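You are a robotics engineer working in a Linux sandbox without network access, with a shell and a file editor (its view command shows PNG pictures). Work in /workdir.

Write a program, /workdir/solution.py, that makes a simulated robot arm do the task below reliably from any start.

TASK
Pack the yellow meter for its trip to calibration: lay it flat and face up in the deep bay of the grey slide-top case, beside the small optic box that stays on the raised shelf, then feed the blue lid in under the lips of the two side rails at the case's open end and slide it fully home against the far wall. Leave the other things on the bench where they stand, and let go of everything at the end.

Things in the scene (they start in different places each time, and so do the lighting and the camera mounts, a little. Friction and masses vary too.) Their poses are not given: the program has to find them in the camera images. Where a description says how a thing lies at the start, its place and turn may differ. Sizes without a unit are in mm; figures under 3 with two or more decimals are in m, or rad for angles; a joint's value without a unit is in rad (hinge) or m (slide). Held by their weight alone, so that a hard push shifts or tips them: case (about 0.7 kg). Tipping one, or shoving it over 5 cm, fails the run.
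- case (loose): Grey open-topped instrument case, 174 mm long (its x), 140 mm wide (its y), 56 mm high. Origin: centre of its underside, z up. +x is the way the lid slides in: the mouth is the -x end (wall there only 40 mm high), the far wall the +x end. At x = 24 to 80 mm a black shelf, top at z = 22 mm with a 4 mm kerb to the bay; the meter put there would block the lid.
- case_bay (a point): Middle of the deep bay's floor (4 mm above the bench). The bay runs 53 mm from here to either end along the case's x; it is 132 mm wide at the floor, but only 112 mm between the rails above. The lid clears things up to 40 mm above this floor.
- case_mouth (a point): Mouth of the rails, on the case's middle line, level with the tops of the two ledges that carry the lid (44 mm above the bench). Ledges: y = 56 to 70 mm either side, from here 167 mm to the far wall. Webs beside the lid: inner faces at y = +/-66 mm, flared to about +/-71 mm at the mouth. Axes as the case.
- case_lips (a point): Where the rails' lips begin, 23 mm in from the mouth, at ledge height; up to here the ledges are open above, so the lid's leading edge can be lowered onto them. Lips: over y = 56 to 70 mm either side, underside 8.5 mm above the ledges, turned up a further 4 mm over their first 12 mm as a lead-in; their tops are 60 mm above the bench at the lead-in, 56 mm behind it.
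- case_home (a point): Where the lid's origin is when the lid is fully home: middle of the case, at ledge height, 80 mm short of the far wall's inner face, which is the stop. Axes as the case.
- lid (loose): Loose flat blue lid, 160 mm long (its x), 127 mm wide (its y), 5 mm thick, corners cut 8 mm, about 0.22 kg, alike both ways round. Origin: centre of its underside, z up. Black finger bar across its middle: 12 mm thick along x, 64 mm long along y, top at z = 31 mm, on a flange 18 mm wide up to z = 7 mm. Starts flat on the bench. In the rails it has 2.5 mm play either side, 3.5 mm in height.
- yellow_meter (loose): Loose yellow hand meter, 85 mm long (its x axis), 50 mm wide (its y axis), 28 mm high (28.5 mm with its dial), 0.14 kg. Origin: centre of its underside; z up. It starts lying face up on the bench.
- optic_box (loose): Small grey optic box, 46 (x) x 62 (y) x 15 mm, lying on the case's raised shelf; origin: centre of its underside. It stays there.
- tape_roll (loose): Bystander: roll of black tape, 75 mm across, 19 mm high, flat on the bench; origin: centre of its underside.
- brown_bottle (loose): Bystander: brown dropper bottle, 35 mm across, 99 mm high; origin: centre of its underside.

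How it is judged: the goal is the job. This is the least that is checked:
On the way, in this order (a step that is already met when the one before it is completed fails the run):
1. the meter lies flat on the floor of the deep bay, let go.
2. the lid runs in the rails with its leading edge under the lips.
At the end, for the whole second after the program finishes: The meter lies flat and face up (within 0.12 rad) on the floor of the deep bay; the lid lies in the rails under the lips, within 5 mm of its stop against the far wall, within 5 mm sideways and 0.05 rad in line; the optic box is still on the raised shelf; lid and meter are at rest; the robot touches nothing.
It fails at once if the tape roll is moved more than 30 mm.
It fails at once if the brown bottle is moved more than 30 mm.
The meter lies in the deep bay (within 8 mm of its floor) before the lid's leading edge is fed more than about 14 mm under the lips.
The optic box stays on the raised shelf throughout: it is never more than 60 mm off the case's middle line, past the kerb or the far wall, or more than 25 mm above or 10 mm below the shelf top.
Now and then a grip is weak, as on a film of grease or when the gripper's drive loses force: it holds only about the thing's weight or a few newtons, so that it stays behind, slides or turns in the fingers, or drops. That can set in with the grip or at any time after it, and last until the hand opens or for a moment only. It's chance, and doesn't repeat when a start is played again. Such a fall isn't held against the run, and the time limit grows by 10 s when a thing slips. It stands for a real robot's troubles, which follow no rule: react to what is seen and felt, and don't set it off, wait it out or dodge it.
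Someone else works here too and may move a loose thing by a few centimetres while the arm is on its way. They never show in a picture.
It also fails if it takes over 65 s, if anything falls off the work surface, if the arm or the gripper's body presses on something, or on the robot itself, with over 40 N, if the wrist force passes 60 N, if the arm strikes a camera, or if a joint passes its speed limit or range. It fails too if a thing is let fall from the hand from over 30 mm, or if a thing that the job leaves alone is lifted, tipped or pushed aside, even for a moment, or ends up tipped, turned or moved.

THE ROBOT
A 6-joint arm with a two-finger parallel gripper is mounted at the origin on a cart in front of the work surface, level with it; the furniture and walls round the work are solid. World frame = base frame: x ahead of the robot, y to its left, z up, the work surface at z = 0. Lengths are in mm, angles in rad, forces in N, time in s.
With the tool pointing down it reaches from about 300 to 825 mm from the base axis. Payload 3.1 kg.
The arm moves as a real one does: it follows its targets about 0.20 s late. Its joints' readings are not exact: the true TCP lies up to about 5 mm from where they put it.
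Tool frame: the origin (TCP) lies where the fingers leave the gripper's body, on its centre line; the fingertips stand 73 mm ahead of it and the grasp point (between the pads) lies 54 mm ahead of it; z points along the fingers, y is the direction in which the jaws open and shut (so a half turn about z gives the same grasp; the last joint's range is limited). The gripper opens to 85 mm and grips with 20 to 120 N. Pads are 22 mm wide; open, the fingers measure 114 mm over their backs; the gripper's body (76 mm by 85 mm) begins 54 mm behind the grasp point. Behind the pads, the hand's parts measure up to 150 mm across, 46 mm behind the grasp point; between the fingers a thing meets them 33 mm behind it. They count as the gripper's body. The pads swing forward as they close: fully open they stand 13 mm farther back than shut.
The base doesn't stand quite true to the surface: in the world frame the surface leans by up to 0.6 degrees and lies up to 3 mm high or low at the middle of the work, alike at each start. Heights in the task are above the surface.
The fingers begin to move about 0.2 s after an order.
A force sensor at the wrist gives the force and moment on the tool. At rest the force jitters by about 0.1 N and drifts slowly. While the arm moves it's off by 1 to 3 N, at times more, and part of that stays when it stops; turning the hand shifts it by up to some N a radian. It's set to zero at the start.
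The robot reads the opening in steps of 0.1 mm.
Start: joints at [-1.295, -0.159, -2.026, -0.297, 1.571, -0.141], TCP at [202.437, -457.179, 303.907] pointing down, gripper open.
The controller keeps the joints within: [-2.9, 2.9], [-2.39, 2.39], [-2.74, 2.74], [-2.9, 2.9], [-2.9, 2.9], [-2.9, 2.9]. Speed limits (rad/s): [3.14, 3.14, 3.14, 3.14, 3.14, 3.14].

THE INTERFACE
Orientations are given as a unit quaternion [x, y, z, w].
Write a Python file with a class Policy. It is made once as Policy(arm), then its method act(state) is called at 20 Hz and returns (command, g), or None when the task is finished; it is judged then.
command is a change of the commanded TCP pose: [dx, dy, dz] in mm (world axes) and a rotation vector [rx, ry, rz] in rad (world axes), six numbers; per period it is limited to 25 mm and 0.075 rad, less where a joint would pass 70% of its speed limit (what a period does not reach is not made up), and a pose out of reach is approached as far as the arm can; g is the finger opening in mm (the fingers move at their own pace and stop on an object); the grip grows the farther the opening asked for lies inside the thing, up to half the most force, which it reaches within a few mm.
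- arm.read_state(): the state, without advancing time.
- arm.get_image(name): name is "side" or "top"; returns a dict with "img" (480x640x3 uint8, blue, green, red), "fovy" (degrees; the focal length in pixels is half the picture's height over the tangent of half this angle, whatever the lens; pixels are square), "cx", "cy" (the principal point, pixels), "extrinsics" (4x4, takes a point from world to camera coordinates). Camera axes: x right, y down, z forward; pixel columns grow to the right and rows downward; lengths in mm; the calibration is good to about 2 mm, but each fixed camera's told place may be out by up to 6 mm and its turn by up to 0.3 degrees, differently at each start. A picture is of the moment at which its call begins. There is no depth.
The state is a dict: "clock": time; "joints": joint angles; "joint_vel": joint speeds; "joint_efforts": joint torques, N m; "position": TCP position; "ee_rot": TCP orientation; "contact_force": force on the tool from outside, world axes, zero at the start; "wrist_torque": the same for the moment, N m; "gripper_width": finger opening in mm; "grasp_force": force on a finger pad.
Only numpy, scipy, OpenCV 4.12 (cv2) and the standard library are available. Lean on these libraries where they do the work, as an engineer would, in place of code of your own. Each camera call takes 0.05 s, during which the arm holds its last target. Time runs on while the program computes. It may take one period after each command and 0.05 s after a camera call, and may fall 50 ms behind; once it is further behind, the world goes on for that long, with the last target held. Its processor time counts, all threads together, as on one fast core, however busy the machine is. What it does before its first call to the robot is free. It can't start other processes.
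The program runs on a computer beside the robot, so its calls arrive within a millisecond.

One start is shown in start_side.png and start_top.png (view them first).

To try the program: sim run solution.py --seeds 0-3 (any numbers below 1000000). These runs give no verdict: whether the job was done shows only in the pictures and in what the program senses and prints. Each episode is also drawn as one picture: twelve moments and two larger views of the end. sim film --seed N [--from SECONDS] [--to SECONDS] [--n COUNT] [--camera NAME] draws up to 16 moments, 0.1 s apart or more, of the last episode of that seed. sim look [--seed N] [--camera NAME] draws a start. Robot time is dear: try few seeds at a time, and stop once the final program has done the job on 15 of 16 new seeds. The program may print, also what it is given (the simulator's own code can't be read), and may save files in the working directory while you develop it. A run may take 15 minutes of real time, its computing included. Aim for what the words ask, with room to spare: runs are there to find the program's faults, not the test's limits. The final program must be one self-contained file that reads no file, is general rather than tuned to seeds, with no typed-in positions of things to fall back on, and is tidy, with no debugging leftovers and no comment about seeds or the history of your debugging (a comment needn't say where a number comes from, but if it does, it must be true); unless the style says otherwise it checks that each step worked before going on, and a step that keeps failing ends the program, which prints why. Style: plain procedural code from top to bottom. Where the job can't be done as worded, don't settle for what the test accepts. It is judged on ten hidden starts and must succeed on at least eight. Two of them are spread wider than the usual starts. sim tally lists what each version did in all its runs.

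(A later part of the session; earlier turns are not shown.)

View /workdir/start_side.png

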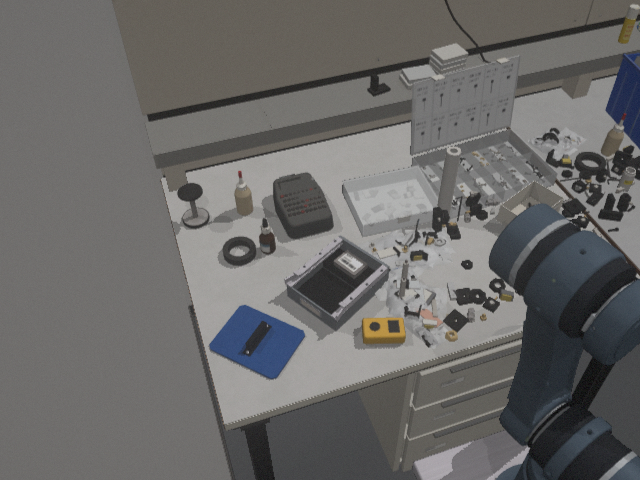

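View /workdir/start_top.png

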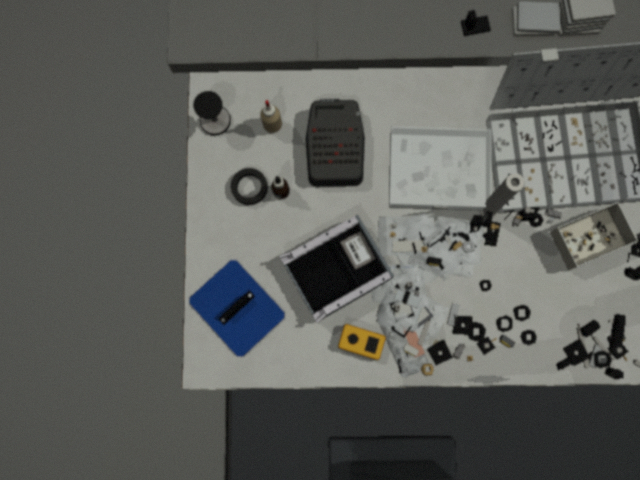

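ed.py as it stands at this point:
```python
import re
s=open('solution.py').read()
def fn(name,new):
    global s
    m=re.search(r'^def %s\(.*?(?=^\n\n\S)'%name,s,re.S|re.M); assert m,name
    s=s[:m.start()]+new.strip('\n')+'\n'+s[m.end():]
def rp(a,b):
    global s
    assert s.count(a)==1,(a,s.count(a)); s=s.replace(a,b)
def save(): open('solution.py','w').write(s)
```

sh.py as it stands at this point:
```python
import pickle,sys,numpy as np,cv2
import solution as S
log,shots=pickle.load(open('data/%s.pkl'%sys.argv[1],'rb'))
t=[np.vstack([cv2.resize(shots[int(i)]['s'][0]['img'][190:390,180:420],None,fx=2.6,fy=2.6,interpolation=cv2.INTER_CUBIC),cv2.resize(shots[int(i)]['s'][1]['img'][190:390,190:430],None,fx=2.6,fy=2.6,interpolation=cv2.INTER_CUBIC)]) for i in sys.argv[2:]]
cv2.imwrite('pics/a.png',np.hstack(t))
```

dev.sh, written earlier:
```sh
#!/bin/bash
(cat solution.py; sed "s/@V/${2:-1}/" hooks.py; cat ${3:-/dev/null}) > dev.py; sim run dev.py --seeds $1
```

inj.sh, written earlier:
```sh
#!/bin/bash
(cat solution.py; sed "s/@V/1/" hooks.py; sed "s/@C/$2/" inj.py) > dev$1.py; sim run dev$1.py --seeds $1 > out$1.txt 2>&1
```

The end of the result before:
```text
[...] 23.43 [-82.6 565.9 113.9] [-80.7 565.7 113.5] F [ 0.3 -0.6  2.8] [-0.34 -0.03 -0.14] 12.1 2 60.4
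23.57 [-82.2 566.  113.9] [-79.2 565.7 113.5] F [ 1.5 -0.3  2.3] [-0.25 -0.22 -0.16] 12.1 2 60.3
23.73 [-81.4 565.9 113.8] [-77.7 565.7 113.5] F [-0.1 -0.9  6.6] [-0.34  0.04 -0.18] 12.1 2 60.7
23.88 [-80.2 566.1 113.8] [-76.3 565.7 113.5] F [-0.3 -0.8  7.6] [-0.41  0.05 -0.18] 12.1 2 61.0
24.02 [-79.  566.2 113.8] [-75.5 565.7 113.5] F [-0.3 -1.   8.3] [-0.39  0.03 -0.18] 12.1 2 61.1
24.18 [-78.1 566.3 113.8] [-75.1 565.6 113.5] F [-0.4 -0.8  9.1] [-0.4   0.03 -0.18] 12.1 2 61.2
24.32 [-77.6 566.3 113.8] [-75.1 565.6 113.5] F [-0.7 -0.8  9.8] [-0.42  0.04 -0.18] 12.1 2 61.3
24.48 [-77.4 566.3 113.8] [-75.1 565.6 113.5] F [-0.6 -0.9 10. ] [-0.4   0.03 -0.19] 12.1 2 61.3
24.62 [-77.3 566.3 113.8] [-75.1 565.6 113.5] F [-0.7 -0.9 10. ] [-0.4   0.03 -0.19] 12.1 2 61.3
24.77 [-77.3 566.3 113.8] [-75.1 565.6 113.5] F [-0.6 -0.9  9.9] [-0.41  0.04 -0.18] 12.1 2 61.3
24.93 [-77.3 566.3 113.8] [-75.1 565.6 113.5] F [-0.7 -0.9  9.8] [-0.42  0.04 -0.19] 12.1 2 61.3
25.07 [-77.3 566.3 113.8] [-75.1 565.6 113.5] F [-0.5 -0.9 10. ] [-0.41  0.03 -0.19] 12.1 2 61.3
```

```bash
cd /workdir; cat > e9.py <<'E'
from ed import *
rp("        if np.linalg.norm(np.array(bot.forces[-2:]) - bot.forces[0], axis=1).min() > 9 and not rising:",
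   "        jumps = np.linalg.norm(bot.forces[-2:] - np.median(bot.forces[:-2], axis=0), axis=1)\n        if jumps.min() > 9 and not rising:")
rp("bot.forces = bot.forces[-4:] + [bot.state[\"contact_force\"]]","bot.forces = np.vstack([bot.forces[1:], bot.state[\"contact_force\"]])")
rp("forces=[np.zeros(3)], free_force=np.zeros(3),     #","forces=np.zeros((7, 3)), free_force=np.zeros(3),  #")
rp("bot.free_force = np.mean(bot.forces, axis=0)","bot.free_force = np.median(bot.forces[-5:], axis=0)")
rp("np.array(bot.forces) - bot.free_force","bot.forces - bot.free_force")
rp('''        goal = np.r_[apply(wanted, rail)[:2], bot.target[2], goal[3] + yaw_of(relative(case, wanted))]
        yield from move(bot, goal, least_time=1.1)
        yield from settle(bot)
''','''        z = hand_pose(bot)[2] + 1    # so that the arm doesn't press the case onto the bench
        for _ in range(3):
            hand, change = hand_pose(bot), wanted @ np.linalg.inv(track(bot, CASE, look(bot)))
            goal = np.r_[apply(change, hand[:3])[:2], z, hand[3] + yaw_of(change)]
            travel = np.linalg.norm((goal - hand) * [1, 1, 0, 100])
            if travel < 4:
                break
            yield from move(bot, goal, least_time=0.4 + travel / 60)
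            yield from settle(bot)
            bot.poses["case"] = wanted
''')
rp('''    yield from set_jaws(bot, RAIL_WIDTH + 12)
    bot.poses["case"] = wanted
''','''    yield from set_jaws(bot, RAIL_WIDTH + 12)
''')
rp('''            yield from release(bot)
            yield from rise_to(bot, CASE_TOP + 90)
''','''            yield from release(bot)
            bot.poses["meter"] = bot.poses["case"] @ pose(BAY_X, 0, BAY_FLOOR)
''')
rp("CASE_SHIFT_LIMIT = 36.0","CASE_SHIFT_LIMIT = 34.0")
save()
E
python3 e9.py; ./dev.sh 107,101 | grep -v -e 'find_held meter' -e ' slide ' -e 'lid in case' -e bottle
```

```text
seed 107: ran (51.55 s, 3.7 s of it while the program computed)
  peaks (forces smoothed over 0.04 s; joint_speed as a share of its limit): {'wrist_N': 8.32, 'joint_speed': 0.51}
  printed:
      0.0 #1 track case [626.3 307.4  -0. ] yaw -0.980 tilt 0.000 1.77 hand [ 202.3 -456.2  299.4   -1.2]
      0.0 #1 find meter [422.3  20.4   0. ] yaw 1.444 tilt 0.000 1.38 hand [ 202.3 -456.2  299.4   -1.2]
      6.1 #2 track meter [422.   19.6   0. ] yaw 1.433 tilt 0.000 0.96 hand [422.4  19.6 135.5   1.4]
      8.2 lower floor 80.2 None
     10.1 #3 track case [626.2 307.4  -0. ] yaw -0.980 tilt 0.000 1.77 hand [421.8  20.2 153.    1.4]
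     12.7 #4 track case [626.  307.6   0. ] yaw -0.978 tilt 0.000 1.23 hand [609.7 331.4 153.9   0.6]
     16.1 lower floor 79.8 82.4
     18.5 #5 track case [626.2 307.4   0. ] yaw -0.980 tilt 0.000 1.77 hand [438.4  58.2 232.1   0.6]
     18.5 meter in case [-30.6  -1.    4. ] yaw 1.580 tilt 0.000 1.74
     18.5 #6 track case [626.2 307.4  -0. ] yaw -0.980 tilt 0.000 1.77 hand [438.4  58.2 232.1   0.6]
     18.5 #6 find lid [434.3 296.5  -0. ] yaw 1.921 tilt 0.000 1.95 hand [438.4  58.2 232.1   0.6]
    18.5 s: sliding the case aside to make room for the lid
     18.5 tape [779.1 339.3] room -56.6
    plan [626.2 307.4  -0. ] yaw -0.980 tilt 0.000 -> [629.2 289.4   0. ] yaw -0.590 tilt 0.000
     23.0 lower floor 113.8 None
     23.5 #7 track case [628.6 309.   -0. ] yaw -0.979 tilt 0.000 1.31 hand [571.3 276.3 113.9   2.2]
     25.9 #8 track case [627.6 292.    0. ] yaw -0.575 tilt 0.000 1.17 hand [587.3 240.5 114.    2.6]
     28.2 #9 track case [627.3 291.5   0. ] yaw -0.575 tilt 0.000 1.75 hand [440.4  47.1 233.1   2.5]
     28.2 #9 find lid [434.3 296.5  -0. ] yaw 1.921 tilt 0.000 1.95 hand [440.4  47.1 233.1   2.5]
     31.7 #10 track lid [434.2 296.4  -0. ] yaw 1.921 tilt 0.000 1.33 hand [434.  295.7 139.2   0.3]
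     34.4 lower floor 65.5 73.2
     38.2 #11 track case [627.  291.6   0. ] yaw -0.577 tilt 0.000 1.01 hand [499.1 372.  155.5   1. ]
     38.2 #11 find_held lid [500.8 369.5  73.2] yaw -0.569 tilt 0.011 1.29 hand [499.1 372.  155.5   1. ]
     38.9 #12 track case [627.  291.6   0. ] yaw -0.576 tilt 0.000 1.04 hand [497.2 376.9 154.8   1. ]
     38.9 #12 find_held lid [498.7 374.3  72.9] yaw -0.577 tilt 0.013 1.29 hand [497.2 376.9 154.8   1. ]
     40.9 lower floor 118.9 124.2
     43.0 #13 track case [626.9 291.6   0. ] yaw -0.577 tilt 0.000 0.93 hand [526.9 356.7 126.    1. ]
     44.4 #14 track case [626.9 291.6   0. ] yaw -0.577 tilt 0.000 0.95 hand [568.6 330.  125.9   1. ]
     50.0 #15 track case [629.  290.7   0. ] yaw -0.575 tilt 0.000 1.64 hand [440.2  46.1 233.    1. ]
    50.0 s: the meter is packed and the lid is home
    log r17188_2927
seed 101: ran (70.09 s, 4.99 s of it while the program computed)
  peaks (forces smoothed over 0.04 s; joint_speed as a share of its limit): {'wrist_N': 12.82, 'joint_speed': 0.51}
  printed:
      0.0 #1 track case [619.6 278.2   0. ] yaw -1.052 tilt 0.000 1.81 hand [ 202.3 -456.2  299.4   -1.2]
      0.0 #1 find meter [488.   72.8   0. ] yaw 1.349 tilt 0.000 1.30 hand [ 202.3 -456.2  299.4   -1.2]
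      5.3 #2 track meter [488.2  72.4   0. ] yaw 1.340 tilt 0.000 0.97 hand [488.2  71.9 135.5   1.3]
      7.4 lower floor 80.2 None
    8.4 s: the meter slipped out of the fingers
      9.8 #3 track case [619.6 278.2   0. ] yaw -1.052 tilt 0.000 1.81 hand [433.8 -79.7 230.9   1.3]
      9.8 #3 find meter [491.4  71.8   0. ] yaw 1.350 tilt 0.000 1.25 hand [433.8 -79.7 230.9   1.3]
     12.5 #4 track meter [491.6  71.5   0. ] yaw 1.345 tilt 0.000 0.94 hand [491.   72.9 131.1   1.4]
     14.6 lower floor 80.2 None
     16.4 #5 track case [619.6 278.1   0. ] yaw -1.052 tilt 0.000 1.81 hand [491.   71.5 153.    1.3]
     18.5 #6 track case [619.4 278.4   0. ] yaw -1.052 tilt 0.000 1.25 hand [604.7 303.6 154.4   0.5]
     21.8 lower floor 79.7 83.0
     24.1 #7 track case [619.6 278.1   0. ] yaw -1.051 tilt 0.000 1.82 hand [440.3  41.1 232.    0.5]
     24.1 meter in case [-31.4  -1.5   4. ] yaw 1.575 tilt 0.000 1.79
     24.1 #8 track case [619.6 278.1   0. ] yaw -1.052 tilt 0.000 1.81 hand [440.3  41.1 232.    0.5]
     24.1 #8 find lid [430.8 285.4  -0. ] yaw 1.779 tilt 0.000 1.95 hand [440.3  41.1 232.    0.5]
    24.1 s: sliding the case aside to make room for the lid
     24.1 tape [776.4 303.1] room -32.9
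    plan [619.6 278.1   0. ] yaw -1.052 tilt 0.000 -> [622.6 245.1   0. ] yaw -0.962 tilt 0.000
     28.5 lower floor 113.8 None
     29.1 #9 track case [623.  280.1   0. ] yaw -1.050 tilt 0.000 1.28 hand [562.6 251.2 113.9  -1.1]
     31.2 #10 track case [618.9 257.4   0. ] yaw -0.937 tilt 0.000 1.31 hand [562.3 221.8 114.   -0.9]
     32.8 #11 track case [618.9 257.4   0. ] yaw -0.937 tilt 0.000 1.31 hand [562.3 221.8 114.   -0.9]
     36.5 #12 track case [617.8 256.2   0. ] yaw -0.938 tilt 0.000 1.80 hand [442.1  18.8 232.5  -1. ]
     36.5 #12 find lid [430.8 285.4  -0. ] yaw 1.779 tilt 0.000 1.95 hand [442.1  18.8 232.5  -1. ]
    36.5 s: sliding the case aside to make room for the lid
     36.5 tape [776.3 303.2] room -1.9
    plan [617.8 256.2   0. ] yaw -0.938 tilt 0.000 -> [617.8 247.2   0. ] yaw -0.938 tilt 0.000
     40.3 lower floor 113.8 None
     40.9 #13 track case [620.6 258.1   0. ] yaw -0.937 tilt 0.000 1.31 hand [564.3 222.7 113.8  -0.9]
     42.5 #14 track case [617.3 252.    0. ] yaw -0.930 tilt 0.000 1.31 hand [561.2 215.7 113.8  -0.9]
     44.0 #15 track case [617.3 252.    0. ] yaw -0.929 tilt 0.000 1.31 hand [561.2 215.7 113.8  -0.9]
     47.6 #16 track case [617.1 251.6   0. ] yaw -0.929 tilt 0.000 1.81 hand [441.9  22.  232.5  -1. ]
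     47.6 #16 find lid [430.8 285.4  -0. ] yaw 1.779 tilt 0.000 1.95 hand [441.9  22.  232.5  -1. ]
     50.3 #17 track lid [430.6 285.4  -0. ] yaw 1.780 tilt 0.000 1.40 hand [429.9 285.8 139.6   0.2]
     53.1 lower floor 65.5 73.2
     56.9 #18 track case [616.9 251.8   0. ] yaw -0.929 tilt 0.000 1.01 hand [525.4 367.2 155.3   0.6]
     56.9 #18 find_held lid [527.  364.7  72.7] yaw -0.929 tilt 0.017 1.25 hand [525.4 367.2 155.3   0.6]
     57.6 #19 track case [616.9 251.8   0. ] yaw -0.930 tilt 0.000 1.02 hand [524.1 376.1 154.8   0.6]
     57.6 #19 find_held lid [525.8 373.8  71.8] yaw -0.931 tilt 0.014 1.25 hand [524.1 376.1 154.8   0.6]
     59.6 lower floor 120.1 124.4
     61.6 #20 track case [617.  251.8   0. ] yaw -0.930 tilt 0.000 1.02 hand [544.1 349.  127.4   0.6]
    log r17231_2926
     63.1 #21 track case [616.8 252.    0. ] yaw -0.930 tilt 0.000 0.93 hand [574.9 307.7 126.    0.6]
     68.6 #22 track case [618.6 249.9   0. ] yaw -0.927 tilt 0.000 1.67 hand [441.8  25.3 232.7   0.6]
    68.6 s: the meter is packed and the lid is home
    log r17243_2926
seed 101 drawn, picture: /workdir/pics/film_37_101.png
seed 107 drawn, picture: /workdir/pics/film_37_107.png
2 run
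```

```bash
cd /workdir; python3 - <<'E'
import pickle,numpy as np
np.set_printoptions(suppress=True,linewidth=200,precision=1)
for n,rs in(('r17243_2926',((29.1,32,3),(40.9,42.6,4))),('r17188_2927',((23.5,26,4),))):
 log,shots=pickle.load(open('data/%s.pkl'%n,'rb'))
 for a,b,k in rs:
  print()
  for l in [l for l in log if a<l['clock']<b][::k]: print('%.2f'%l['clock'],l['position'],l['target'][:3],l['contact_force'],l['wrist_torque'],l['joint_efforts'],np.round(l['joint_vel']*10,1))
E
python3 sh.py r17243_2926 9 10 15
```

View /workdir/pics/a.png

```text

29.23 [562.6 251.2 113.9] [562.5 250.4 113.6] [-1.3 -0.9  3. ] [-0.2  0.3 -0.1] [  3.9 -16.3   8.6  -6.8   0.9   0.9] [ 0.  0.  0. -0. -0.  0.]
29.38 [562.6 251.2 113.9] [562.7 246.3 113.7] [-1.4 -0.8  3. ] [-0.2  0.3 -0. ] [  0.9 -18.1   6.6  -6.9   0.8  -0.4] [-0. -0.  0. -0.  0. -0.]
29.53 [562.4 250.8 113.8] [563.2 239.5 113.9] [0.3 0.5 7.7] [ 0.  -0.  -0.2] [ -4.3 -26.5   5.1  -5.4   0.8  -1.1] [-0.2 -0.1 -0.2 -0.2  0.5 -1. ]
29.68 [562.1 249.3 113.8] [563.7 231.1 114.2] [ 2.   2.1 11.4] [ 0.2 -0.3 -0.1] [ -4.4 -30.8   2.9  -4.2   0.5  -1. ] [-0.1 -0.3 -0.4 -0.2 -0.  -1.6]
29.83 [560.8 246.3 113.8] [564.2 222.7 114.5] [-0.5  5.1 11.5] [0.7 0.1 0. ] [ -7.4 -30.2   3.3  -4.3  -0.1  -0.9] [-0.8 -0.4 -0.6 -0.2  0.1 -3.4]
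29.98 [561.1 238.6 113.9] [564.7 215.9 114.7] [-1.5  4.8 11.1] [0.7 0.2 0.1] [ -7.3 -30.4   3.6  -4.5   0.   -0.8] [-0.9 -0.4 -0.6 -0.2 -0.  -2. ]
30.13 [561.7 231.1 113.9] [564.9 211.8 114.8] [-0.8  4.7 11.4] [0.6 0.1 0.1] [ -7.  -30.4   3.8  -4.6  -0.   -0.8] [-0.7 -0.3 -0.5 -0.1 -0.  -1.7]
30.28 [562.1 225.4 113.9] [565.  211.  114.9] [-1.2  4.  10.8] [0.6 0.1 0.1] [ -6.7 -30.5   3.9  -4.7   0.   -0.8] [-0.5 -0.2 -0.3 -0.1 -0.  -1. ]
30.43 [562.2 222.7 114. ] [565.  211.  114.9] [-1.   4.2 10.3] [0.6 0.1 0.1] [ -6.9 -30.6   3.9  -4.7  -0.   -0.8] [-0.2 -0.1 -0.1 -0.  -0.  -0.4]
30.58 [562.3 222.  114. ] [565.  211.  114.9] [-0.8  4.4 10.5] [0.7 0.1 0.1] [ -7.  -30.6   3.8  -4.7   0.1  -0.9] [-0.  -0.  -0.  -0.   0.  -0.1]
30.73 [562.3 221.8 114. ] [565.  211.  114.9] [-0.9  4.5 10.6] [0.6 0.1 0.1] [ -7.  -30.7   3.9  -4.7   0.1  -0.8] [-0. -0. -0. -0. -0. -0.]
30.88 [562.3 221.8 114. ] [565.  211.  114.9] [-0.9  4.3 10.5] [0.7 0.1 0. ] [ -7.  -30.7   3.9  -4.7   0.   -0.8] [ 0. -0. -0.  0. -0. -0.]
31.03 [562.3 221.8 114. ] [565.  211.  114.9] [-0.8  4.4 10.5] [0.7 0.1 0. ] [ -7.  -30.7   3.8  -4.7   0.1  -0.8] [ 0. -0. -0.  0. -0. -0.]
31.18 [562.3 221.8 114. ] [565.  211.  114.9] [-0.9  4.4 10.5] [0.7 0.1 0.1] [ -7.1 -30.7   3.8  -4.7   0.1  -0.9] [-0. -0. -0.  0.  0.  0.]
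31.43 [562.3 221.8 114. ] [565.  211.  114.9] [-0.8  4.5 10.5] [0.6 0.1 0.1] [ -7.  -30.7   3.9  -4.7   0.   -0.8] [-0. -0.  0.  0. -0.  0.]
31.58 [562.3 221.8 114. ] [565.  211.  114.9] [-0.8  4.4 10.5] [0.7 0.1 0. ] [ -7.  -30.6   3.9  -4.6   0.1  -0.5] [ 0.  0. -0.  0.  0.  0.]
31.73 [562.3 221.8 114. ] [565.1 211.  114.9] [-0.8  4.4 10.5] [0.6 0.1 0.1] [ -7.1 -30.4   4.1  -4.7   0.1   0.1] [ 0. -0. -0. -0. -0.  0.]
31.88 [562.3 221.8 114. ] [565.1 211.  114.9] [-0.9  4.4 10.5] [0.7 0.1 0. ] [ -7.1 -30.3   4.2  -4.6   0.1   0.7] [ 0. -0.  0.  0.  0. -0.]

41.01 [564.3 222.7 113.8] [563.8 222.3 113.6] [-1.4 -0.6  2.3] [-0.1  0.2 -0. ] [ -2.4 -16.    8.4  -6.9  -0.1   0.9] [ 0.  0.  0. -0. -0.  0.]
41.21 [564.2 222.6 113.8] [562.7 217.4 114.2] [1.9 0.8 2.4] [ 0.1 -0.4 -0. ] [ -4.4 -22.5   6.1  -6.1  -0.2  -0.5] [-0.  -0.  -0.2 -0.2  0.1 -0. ]
41.41 [563.3 221.4 113.8] [561.6 212.6 114.7] [2.1 2.7 9.4] [ 0.4 -0.5  0. ] [ -5.9 -31.1   3.2  -4.3  -0.4  -0.9] [-0.2 -0.3 -0.5 -0.1  0.1 -0.3]
41.61 [561.8 217.5 113.8] [561.4 211.8 114.8] [0.6 3.6 9.2] [ 0.5 -0.2  0.1] [ -6.1 -31.    3.8  -4.6  -0.4  -0.7] [-0.2 -0.2 -0.3 -0.1 -0.  -0.2]
41.81 [561.3 216.  113.8] [561.4 211.8 114.8] [0.5 3.7 9.2] [ 0.5 -0.2  0.1] [ -6.2 -31.2   3.9  -4.7  -0.4  -0.8] [-0.  -0.  -0.1 -0.   0.  -0. ]
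42.01 [561.2 215.7 113.8] [561.4 211.8 114.8] [0.6 3.7 9.1] [ 0.5 -0.2  0.1] [ -6.3 -31.2   3.9  -4.7  -0.3  -0.8] [-0. -0. -0.  0.  0. -0.]
42.21 [561.2 215.7 113.8] [561.4 211.8 114.8] [0.7 3.7 9. ] [ 0.5 -0.2  0.1] [ -6.3 -31.2   3.9  -4.7  -0.3  -0.8] [-0. -0. -0.  0. -0. -0.]
42.41 [561.2 215.7 113.8] [561.4 211.8 114.8] [0.7 3.6 9. ] [ 0.5 -0.2  0.1] [ -6.3 -31.2   3.8  -4.7  -0.4  -0.8] [ 0.  0. -0.  0.  0.  0.]

23.51 [571.3 276.3 113.9] [571.2 276.4 113.5] [-3.1  3.9  2.1] [-0.1  0.1  0.1] [  4.  -18.    8.8  -6.7   0.2  -0.8] [-0.  0. -0. -0. -0. -0.]
23.81 [571.3 276.3 113.9] [572.4 273.5 113.6] [-2.8  3.8  1.9] [-0.1  0.1 -0. ] [  2.1 -17.3   8.7  -6.4   0.1  -1.1] [-0.  -0.  -0.   0.  -0.  -0.6]
24.01 [571.6 275.5 113.9] [575.2 267.4 113.9] [-3.5  3.4  2.6] [-0.2  0.2 -0. ] [ -4.3 -18.2   8.1  -5.6   0.1  -1.1] [-0.2  0.  -0.  -0.   0.1 -2.4]
24.21 [573.4 272.1 113.9] [578.9 259.2 114.1] [-3.9  3.9  2.3] [-0.1  0.2  0. ] [ -4.3 -20.    7.4  -5.1   0.1  -1.1] [-0.4 -0.  -0.  -0.   0.1 -3.9]
24.41 [575.6 267.4 113.9] [582.8 250.5 114.4] [-3.1  4.4  2.5] [-0.1  0.2  0. ] [ -4.2 -21.6   7.4  -4.6   0.   -1.1] [-0.4  0.  -0.  -0.  -0.  -4.8]
24.61 [578.7 260.8 114. ] [586.1 243.2 114.7] [-4.3  4.6  2.9] [0.1 0.3 0.1] [ -5.7 -22.6   8.2  -3.8   0.1  -1. ] [-0.7 -0.  -0.  -0.   0.  -4.5]
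24.81 [582.  253.4 114. ] [588.2 238.6 114.9] [-5.   5.1  2.9] [0.1 0.3 0.1] [ -5.4 -22.9   9.4  -3.1   0.1  -1. ] [-0.6 -0.   0.   0.   0.  -3.7]
25.01 [584.5 247.6 114. ] [588.6 237.5 114.9] [-5.2  6.   3.5] [0.3 0.3 0.2] [ -6.6 -24.9  10.9  -1.1  -1.3  -0.9] [-0.6 -0.   0.   0.  -0.  -2.5]
25.21 [586.9 241.4 114. ] [588.6 237.5 114.9] [-5.1  6.   6.3] [0.4 0.3 0.3] [ -6.  -27.3  12.1  -0.8  -1.5  -0.8] [-0.2 -0.  -0.   0.  -0.  -0.4]
25.41 [587.3 240.5 114. ] [588.6 237.5 114.9] [-5.1  6.4  6.2] [0.4 0.3 0.2] [ -6.8 -27.3  12.2  -0.8  -1.6  -0.8] [-0.  -0.  -0.   0.   0.  -0.1]
25.61 [587.3 240.4 114. ] [588.6 237.5 114.9] [-5.1  6.5  6.3] [0.4 0.3 0.2] [ -6.9 -27.3  12.2  -0.8  -1.5  -0.8] [ 0.  0.  0. -0. -0. -0.]
25.81 [587.3 240.4 114. ] [588.6 237.5 114.9] [-5.   6.4  6.3] [0.5 0.4 0.2] [ -6.9 -27.3  12.1  -0.7  -1.5  -0.9] [ 0. -0. -0. -0. -0. -0.]
```

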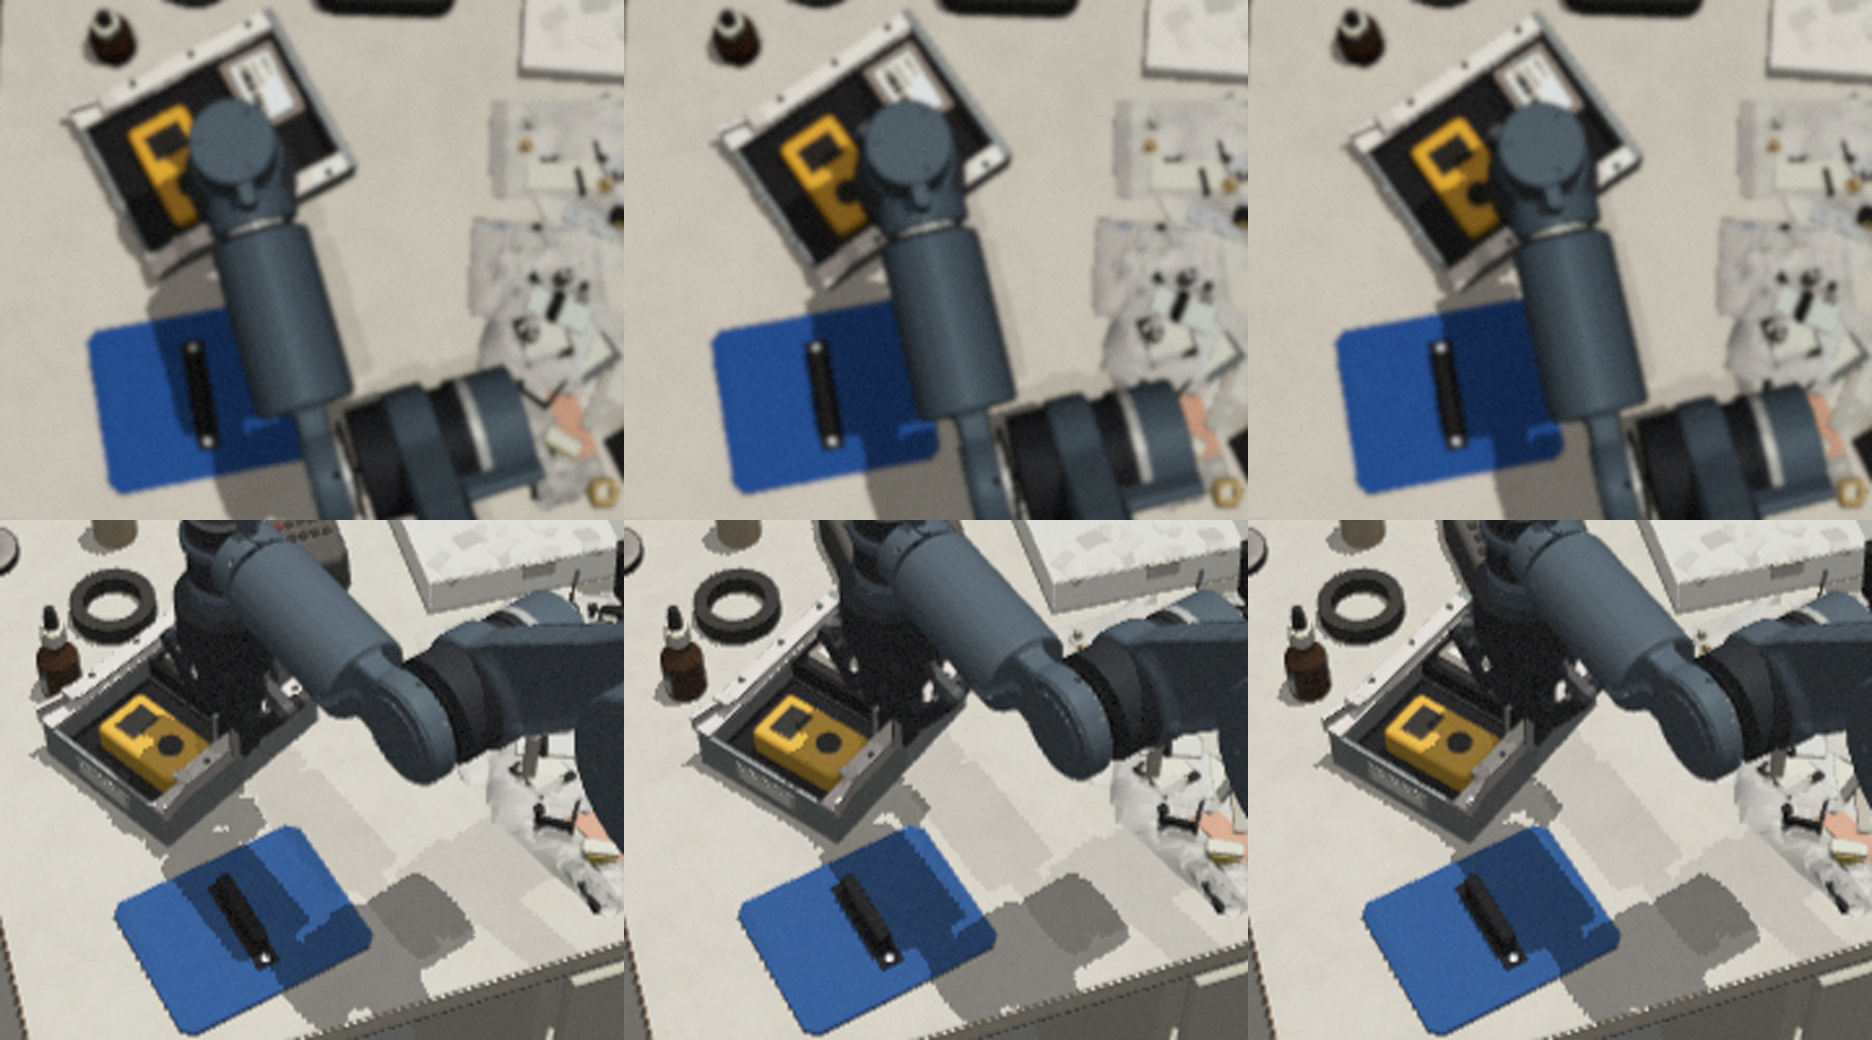

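```bash
cd /workdir; cat > e10.py <<'E'
from ed import *
import ed
a=ed.s.index("        z = hand_pose(bot)[2] + 1 ");b=ed.s.index('''            bot.poses["case"] = wanted''')
ed.s=ed.s[:a]+'''        for _ in range(3):
            hand, change = hand_pose(bot), wanted @ np.linalg.inv(track(bot, CASE, look(bot)))
            travel = np.r_[(apply(change, hand[:3]) - hand[:3])[:2], 0, yaw_of(change)]
            if np.linalg.norm(travel * [1, 1, 1, 100]) < 4:
                break
            yield from drag(bot, travel)
'''+ed.s[b:]
rp('''def shift_case(bot, wanted):''','''def drag(bot, travel):
    """Move the hand by travel, floating in height so that the held case isn't pressed onto the bench."""
    ticks = 8 + int(np.linalg.norm(travel * [1, 1, 1, 100]) / 3)
    for share in np.r_[np.diff(1 - np.cos(np.linspace(0, np.pi, ticks))) / 2, np.zeros(9)]:
        force = bot.forces[-1] - bot.free_force
        if np.linalg.norm(force[:2]) > 20:
            raise Fault("the case won't slide")
        yield from step(bot, bot.target + share * travel + np.clip(0.1 * (force[2] + 1), -0.3, 0.6) * UP)


def shift_case(bot, wanted):''')
rp("def move(bot, goal, via=None, least_time=0.2):","def move(bot, goal, via=None):")
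rp("acceleration), least_time)","acceleration), 0.2)")
save()
E
python3 e10.py; ./dev.sh 101,139 | grep -v -e 'find_held meter' -e ' slide ' -e 'lid in case' -e bottle
```

```text
seed 101: ran (49.1 s, 3.25 s of it while the program computed)
  peaks (forces smoothed over 0.04 s; joint_speed as a share of its limit): {'wrist_N': 9.14, 'joint_speed': 0.53}
  printed:
      0.0 #1 track case [619.6 278.1   0. ] yaw -1.052 tilt 0.000 1.82 hand [ 202.3 -456.2  299.4   -1.2]
      0.0 #1 find meter [488.   72.8   0. ] yaw 1.348 tilt 0.000 1.27 hand [ 202.3 -456.2  299.4   -1.2]
      5.3 #2 track meter [488.3  72.3   0. ] yaw 1.340 tilt 0.000 0.96 hand [488.2  71.9 135.5   1.3]
      7.5 lower floor 80.2 None
      9.3 #3 track case [619.6 278.2   0. ] yaw -1.052 tilt 0.000 1.81 hand [487.6  72.9 153.    1.3]
     11.4 #4 track case [619.4 278.3   0. ] yaw -1.051 tilt 0.000 1.25 hand [604.6 303.9 154.5   0.5]
     14.7 lower floor 79.8 83.0
     17.1 #5 track case [619.6 278.1   0. ] yaw -1.052 tilt 0.000 1.82 hand [440.2  41.5 232.    0.5]
     17.1 meter in case [-31.4  -1.5   4. ] yaw 1.574 tilt 0.000 1.81
     17.1 #6 track case [619.6 278.1   0. ] yaw -1.052 tilt 0.000 1.82 hand [440.2  41.5 232.    0.5]
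     17.1 #6 find lid [430.8 285.4  -0. ] yaw 1.779 tilt 0.000 1.95 hand [440.2  41.5 232.    0.5]
    17.1 s: sliding the case aside to make room for the lid
     17.1 tape [776.4 303.2] room -32.8
    plan [619.6 278.1   0. ] yaw -1.052 tilt 0.000 -> [622.6 245.1   0. ] yaw -0.962 tilt 0.000
     21.6 lower floor 113.8 None
     22.1 #7 track case [623.  280.1   0. ] yaw -1.050 tilt 0.000 1.29 hand [562.6 251.1 113.9   2.1]
     23.7 #8 track case [622.7 244.7   0. ] yaw -0.954 tilt 0.000 1.32 hand [564.8 211.  116.4   2.2]
     25.9 #9 track case [622.3 244.1   0. ] yaw -0.952 tilt 0.000 1.80 hand [442.3  18.7 232.5   2.2]
     25.9 #9 find lid [430.8 285.4  -0. ] yaw 1.779 tilt 0.000 1.95 hand [442.3  18.7 232.5   2.2]
     29.3 #10 track lid [430.6 285.4  -0. ] yaw 1.781 tilt 0.000 1.41 hand [430.1 284.7 139.1   0.2]
     32.0 lower floor 65.5 73.2
     35.9 #11 track case [622.  244.3   0. ] yaw -0.953 tilt 0.000 1.00 hand [533.3 367.4 155.2   0.6]
     35.9 #11 find_held lid [534.8 364.9  72.8] yaw -0.952 tilt 0.017 1.24 hand [533.3 367.4 155.2   0.6]
     36.5 #12 track case [622.1 244.3   0. ] yaw -0.953 tilt 0.000 1.01 hand [532.1 371.1 154.9   0.6]
     36.5 #12 find_held lid [533.7 368.6  72.2] yaw -0.952 tilt 0.017 1.24 hand [532.1 371.1 154.9   0.6]
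     38.5 lower floor 119.7 124.3
     40.6 #13 track case [622.  244.3   0. ] yaw -0.953 tilt 0.000 1.00 hand [551.7 343.  126.9   0.6]
     42.0 #14 track case [621.9 244.5   0. ] yaw -0.953 tilt 0.000 0.93 hand [581.5 301.2 126.    0.6]
     47.6 #15 track case [623.7 242.3   0. ] yaw -0.952 tilt 0.000 1.68 hand [442.1  19.5 232.6   0.6]
    47.6 s: the meter is packed and the lid is home
    log r17371_3018
seed 139: ran (48.11 s, 3.71 s of it while the program computed)
  peaks (forces smoothed over 0.04 s; joint_speed as a share of its limit): {'wrist_N': 9.39, 'joint_speed': 0.51}
  printed:
      0.0 #1 track case [600.2 254.   -0. ] yaw -1.311 tilt 0.000 1.86 hand [ 202.3 -456.2  299.4   -1.2]
      0.0 #1 find meter [496.3  48.    0. ] yaw -0.512 tilt 0.000 1.28 hand [ 202.3 -456.2  299.4   -1.2]
      5.5 #2 track meter [497.3  47.5  -0. ] yaw -0.500 tilt 0.000 0.87 hand [496.5  47.  135.5  -0.5]
      7.7 lower floor 80.2 None
      9.5 #3 track case [600.2 254.   -0. ] yaw -1.311 tilt 0.000 1.86 hand [495.8  48.  153.   -0.5]
     11.6 #4 track case [600.2 254.   -0. ] yaw -1.311 tilt 0.000 1.20 hand [591.8 283.5 153.8   0.3]
     14.7 lower floor 79.8 83.0
     17.0 #5 track case [600.2 254.   -0. ] yaw -1.311 tilt 0.000 1.86 hand [441.   31.7 232.    0.3]
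     17.0 meter in case [-30.7  -0.2   4. ] yaw 1.585 tilt 0.000 1.75
     17.0 #6 track case [600.1 254.   -0. ] yaw -1.311 tilt 0.000 1.86 hand [441.   31.7 232.    0.3]
     17.0 #6 find lid [422.6 311.5  -0. ] yaw 1.299 tilt 0.000 1.94 hand [441.   31.7 232.    0.3]
    17.0 s: sliding the case aside to make room for the lid
     17.0 tape [731.8 331.6] room -19.4
    plan [600.1 254.   -0. ] yaw -1.311 tilt 0.000 -> [600.1 227.    0. ] yaw -1.311 tilt 0.000
     21.5 lower floor 113.8 None
     22.0 #7 track case [601.7 254.3  -0. ] yaw -1.311 tilt 0.000 1.17 hand [538.1 242.8 113.8  -1.3]
     23.4 #8 track case [599.1 226.9   0. ] yaw -1.304 tilt 0.000 1.19 hand [535.6 215.4 115.8  -1.3]
     25.6 #9 track case [599.3 227.    0. ] yaw -1.305 tilt 0.000 1.87 hand [441.9  13.3 231.8  -1.3]
     25.6 #9 find lid [422.7 311.5  -0. ] yaw 1.299 tilt 0.000 1.94 hand [441.9  13.3 231.8  -1.3]
     27.8 #10 track lid [422.4 311.7  -0. ] yaw 1.297 tilt 0.000 1.49 hand [421.7 311.7 139.6  -0.3]
     30.5 lower floor 65.5 73.2
     34.8 #11 track case [599.4 226.7   0. ] yaw -1.305 tilt 0.000 1.12 hand [559.5 371.5 154.8   0.3]
     34.8 #11 find_held lid [559.2 369.7  71.8] yaw -1.300 tilt 0.020 1.17 hand [559.5 371.5 154.8   0.3]
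     35.5 #12 track case [599.4 226.6   0. ] yaw -1.305 tilt 0.000 1.11 hand [559.4 376.  154.8   0.3]
     35.5 #12 find_held lid [559.1 374.1  72. ] yaw -1.304 tilt 0.021 1.15 hand [559.4 376.  154.8   0.3]
     37.6 lower floor 119.9 124.5
     39.7 #13 track case [599.4 226.8   0. ] yaw -1.305 tilt 0.000 1.05 hand [569.8 341.9 126.2   0.3]
     41.2 #14 track case [599.5 226.8   0. ] yaw -1.305 tilt 0.000 0.91 hand [582.4 293.4 126.2   0.3]
     46.6 #15 track case [599.9 225.1  -0. ] yaw -1.305 tilt 0.000 1.59 hand [442.8  13.8 233.2   0.3]
    46.6 s: the meter is packed and the lid is home
    log r17365_3019
seed 101 drawn, picture: /workdir/pics/film_39_101.png
seed 139 drawn, picture: /workdir/pics/film_39_139.png
2 run
```

```bash
cd /workdir; ./inj.sh 121 "h=='meter' and z>60 and y>-160" ; ./inj.sh 122 "h=='lid' and z>65 and abs(y)<105 and abs(b.target[3]-packing_yaw(b))<0.9 and np.abs(st['joint_vel']).max()>0.3"; ./inj.sh 124 "h=='lid' and z<50 and z>40 and abs(y)<8 and x>-152 and b.target[:3]@b.poses['case'][:3,0]-st['position']@b.poses['case'][:3,0]>6"; cat out121.txt out122.txt out124.txt | grep -v -e 'track case' -e bottle
```

```text
seed 121: ran (49.43 s, 3.17 s of it while the program computed)
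  peaks (forces smoothed over 0.04 s; joint_speed as a share of its limit): {'wrist_N': 7.18, 'joint_speed': 0.63}; upsets: ['yellow_meter was moved 15 mm at 3.2 s']
  printed:
      0.0 #1 find meter [437.9  32.9   0. ] yaw 3.063 tilt 0.000 1.23 hand [ 202.3 -456.2  299.4   -1.2]
      4.8 #2 track meter [448.2  42.1   0. ] yaw 2.998 tilt 0.000 0.99 hand [438.   31.9 135.5  -0.1]
      5.5 #3 track meter [447.9  41.5   0. ] yaw 2.984 tilt 0.000 0.88 hand [447.3  42.  130.4  -0.1]
      7.5 lower floor 80.2 None
      9.4 #4 find_held meter [446.7  40.4  72.6] yaw 3.000 tilt 0.005 0.93 hand [447.6  42.1 152.9  -0.1]
    INJECT 10.1833 45.08783023059807 -157.87428714352808 74.37917844410674
    10.8 s: the meter slipped out of the fingers
     12.4 #5 find meter [498.8 104.7  -0. ] yaw -1.977 tilt 0.000 1.77 hand [ 429.4 -102.9  231.2    0.5]
     14.9 #6 track meter [499.4 104.2  -0. ] yaw -1.970 tilt 0.000 1.02 hand [498.2 105.5 131.1   1.2]
     16.9 lower floor 80.2 None
     18.7 #7 find_held meter [501.4 102.8  71.6] yaw -1.977 tilt 0.004 0.89 hand [498.3 104.4 152.7   1.2]
     20.3 #8 find_held meter [591.3 229.   73.6] yaw -2.593 tilt 0.012 0.65 hand [588.3 229.  154.5   0.5]
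     23.7 lower floor 79.7 83.6
     26.0 meter in case [-30.3  -0.6   4. ] yaw -1.579 tilt 0.000 1.83
     26.0 #10 find lid [438.  352.8  -0. ] yaw 0.478 tilt 0.000 1.94 hand [442.1  -0.4 231.7   0.5]
     26.0 lid in case [-213.3  -64.2   -0. ] yaw 1.501 tilt 0.000 False
     29.3 #11 track lid [437.9 352.9  -0. ] yaw 0.480 tilt 0.000 1.31 hand [437.  353.2 139.5   2. ]
     32.0 lower floor 65.5 72.9
     36.6 #12 find_held lid [525.8 335.   72.8] yaw -1.019 tilt 0.004 1.24 hand [524.1 334.9 155.7   0.5]
     39.1 lower floor 118.9 125.3
     41.1 slide 35.0 None went [35.8  0.   0.8] Fmin [-0.5 -0.3 -0.7] Fmax [0.6 0.5 0.2]
     42.5 slide 51.0 None went [50.5  0.3  0.4] Fmin [-0.9 -0.4 -2.1] Fmax [0.4 0.4 0.6]
     44.5 slide 61.1 None went [57.8 -0.2 -0.8] Fmin [-1.6 -0.4 -0.3] Fmax [0.2 0.5 0.9]
     45.7 slide 13.0 None went [11.4  0.3 -0. ] Fmin [-2.7 -0.9 -0.4] Fmax [-0.1  0.2  1.4]
     48.0 lid in case [ 0.4 -2.  43.3] yaw -0.004 tilt 0.011 True
    48.0 s: the meter is packed and the lid is home
    log r17472_3071
seed 121 drawn, picture: /workdir/pics/film_40_121.png
1 run
seed 122: ran (68.66 s, 5.01 s of it while the program computed)
  peaks (forces smoothed over 0.04 s; joint_speed as a share of its limit): {'wrist_N': 8.35, 'joint_speed': 0.45}; upsets: ['yellow_meter was moved 25 mm at 4.0 s']
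  printed:
      0.0 #1 find meter [490.9  39.6   0. ] yaw -0.807 tilt 0.000 1.14 hand [ 202.3 -456.2  299.4   -1.2]
      5.6 #2 track meter [489.   14.6  -0. ] yaw -0.784 tilt 0.000 0.49 hand [491.   38.7 135.5  -0.8]
      6.9 #3 track meter [489.8  14.3  -0. ] yaw -0.778 tilt 0.000 0.62 hand [489.   13.6 131.   -0.8]
      8.9 lower floor 80.2 None
     10.7 #4 find_held meter [486.   11.5  71.8] yaw -0.784 tilt 0.026 1.04 hand [488.5  14.9 152.9  -0.8]
     12.5 #5 find_held meter [592.1 180.3  73.4] yaw 0.324 tilt 0.010 0.71 hand [595.  188.6 154.2   0.3]
     15.9 lower floor 79.7 83.4
     18.2 meter in case [-31.3  -1.3   4. ] yaw 1.569 tilt 0.000 1.70
     18.2 #7 find lid [414.  242.6  -0. ] yaw 1.394 tilt 0.000 1.95 hand [441.1 -29.2 231.8   0.3]
     18.2 lid in case [-139.5 -154.6    0. ] yaw 2.640 tilt 0.000 False
     20.9 #8 track lid [413.9 242.7  -0. ] yaw 1.393 tilt 0.000 1.48 hand [413.6 243.3 140.2  -0.2]
     23.5 lower floor 65.5 73.6
    25.3 s: the lid slipped out of the fingers
     26.9 #9 find lid [412.9 236.7  -0. ] yaw 1.398 tilt 0.000 1.95 hand [438.  -31.7 231.2  -0.2]
     26.9 lid in case [-134.4 -157.5    0. ] yaw 2.644 tilt 0.000 False
     29.1 #10 track lid [412.7 236.9  -0. ] yaw 1.396 tilt 0.000 1.49 hand [413.1 237.5 140.3  -0.2]
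     31.8 lower floor 65.5 73.7
    INJECT 34.9417 -139.40973334781094 -96.29259685062402 75.05234566978247
    35.6 s: the lid slipped out of the fingers
     37.2 #11 find lid [526.6 323.3  -0. ] yaw 1.797 tilt 0.000 1.95 hand [440.4 -31.2 231.    0.3]
     37.2 lid in case [-180.2  -22.     0. ] yaw 3.042 tilt 0.000 False
     39.9 #12 track lid [526.5 323.5  -0. ] yaw 1.795 tilt 0.000 1.36 hand [525.7 323.6 139.5   0.2]
     42.6 lower floor 65.5 72.6
    44.4 s: the lid slipped out of the fingers
     46.2 #13 find lid [527.1 318.   -0. ] yaw 1.800 tilt 0.000 1.93 hand [440.  -32.  232.    0.2]
     46.2 lid in case [-175.   -23.3    0. ] yaw 3.046 tilt 0.000 False
     49.0 #14 track lid [527.1 318.2  -0. ] yaw 1.797 tilt 0.000 1.36 hand [526.3 318.6 139.4   0.2]
     51.8 lower floor 65.5 72.7
     55.6 #15 find_held lid [558.3 299.1  72.2] yaw -1.248 tilt 0.009 1.21 hand [556.6 303.9 154.8   0.3]
     56.1 #16 find_held lid [556.9 303.5  72. ] yaw -1.248 tilt 0.008 1.20 hand [555.3 308.2 154.7   0.3]
     58.1 lower floor 119.8 124.8
     60.1 slide 35.0 None went [34.8  0.8  0.8] Fmin [-1.1 -0.8 -0.7] Fmax [0.3 0.2 0.2]
     61.6 slide 51.1 None went [51.4 -0.1  0.1] Fmin [-0.8 -0.5 -0.6] Fmax [0.3 0.5 0.5]
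    log r17601_3094
     63.6 slide 60.8 None went [58.9 -0.9 -0.7] Fmin [-2.5 -0.5 -0.6] Fmax [0.3 0.5 0.8]
     64.8 slide 13.0 None went [11.   1.2  1.2] Fmin [-3.6 -1.4 -0.7] Fmax [0.2 0.1 2.9]
     67.1 lid in case [-0.3 -0.8 45.2] yaw -0.003 tilt 0.010 True
    67.1 s: the meter is packed and the lid is home
    log r17609_3094
seed 122 drawn, picture: /workdir/pics/film_41_122.png
1 run
seed 124: ran (59.18 s, 3.48 s of it while the program computed)
  peaks (forces smoothed over 0.04 s; joint_speed as a share of its limit): {'wrist_N': 8.13, 'joint_speed': 0.53}
  printed:
      0.0 #1 find meter [469.1  65.7   0. ] yaw -0.566 tilt 0.000 1.35 hand [ 202.3 -456.2  299.4   -1.2]
      6.0 #2 track meter [469.7  65.7  -0. ] yaw -0.555 tilt 0.000 0.96 hand [469.2  64.8 135.6  -0.6]
      8.1 lower floor 80.2 None
      9.9 #3 find_held meter [470.2  69.2  72.4] yaw -0.559 tilt 0.035 0.99 hand [468.6  65.7 153.   -0.6]
     11.8 #4 find_held meter [562.7 234.   73.2] yaw 0.594 tilt 0.009 0.58 hand [560.4 233.8 154.3   0.6]
     15.5 lower floor 79.8 83.2
     17.7 meter in case [-30.7  -0.2   4. ] yaw 1.572 tilt 0.000 1.84
     17.7 #6 find lid [486.8 346.7  -0. ] yaw 0.620 tilt 0.000 1.96 hand [441.9   6.8 231.7   0.6]
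     17.7 lid in case [-165.8    2.1   -0. ] yaw 1.597 tilt 0.000 False
     21.5 #7 track lid [486.7 347.2   0. ] yaw 0.623 tilt 0.000 1.32 hand [486.1 347.6 139.4  -0.9]
     24.7 lower floor 65.5 72.8
     29.8 #8 find_held lid [495.  335.6  74.2] yaw -0.974 tilt 0.024 1.21 hand [493.  334.2 155.8   0.6]
     30.4 #9 find_held lid [493.3 334.5  74.1] yaw -0.978 tilt 0.024 1.22 hand [491.1 333.1 155.6   0.6]
     32.2 lower floor 118.5 125.4
    INJECT 33.6333 -151.68990714012307 -2.8802579622188205 44.149640558091406
    34.3 s: the lid slipped out of the fingers
     36.0 #10 find lid [508.4 310.4  24.1] yaw 2.165 tilt 0.323 1.87 hand [442.2   8.9 232.5   0.6]
     36.0 lid in case [-145.2   -0.2   24.1] yaw 3.140 tilt 0.323 False
     41.1 lower floor 100.0 105.6
     45.2 #11 find_held lid [505.3 313.8  87.5] yaw -0.974 tilt 0.064 1.23 hand [505.2 316.3 173.8   0.6]
     46.5 #12 find_held lid [505.8 315.1  86.5] yaw -0.982 tilt 0.005 1.23 hand [507.4 312.1 173.3   0.6]
     48.8 lower floor 123.7 129.8
     50.8 slide 35.0 None went [33.2  0.6  2.8] Fmin [-0.7 -0.4 -1.4] Fmax [1.2 0.4 0.6]
     52.2 slide 51.0 None went [51.8 -0.2 -1.9] Fmin [-0.9 -0.3 -1.4] Fmax [0.7 0.7 2.1]
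     54.2 slide 61.0 None went [60.1 -0.3 -0.1] Fmin [-1.1 -0.5 -0.1] Fmax [0.1 0.4 0.7]
     55.4 slide 13.0 None went [12.   0.6 -0. ] Fmin [-3.2 -1.  -0.8] Fmax [0.1 0.3 0.3]
     57.7 lid in case [ 0.2 -0.5 43.4] yaw -0.000 tilt 0.013 True
    57.7 s: the meter is packed and the lid is home
    log r17705_3133
seed 124 drawn, picture: /workdir/pics/film_42_124.png
1 run
```

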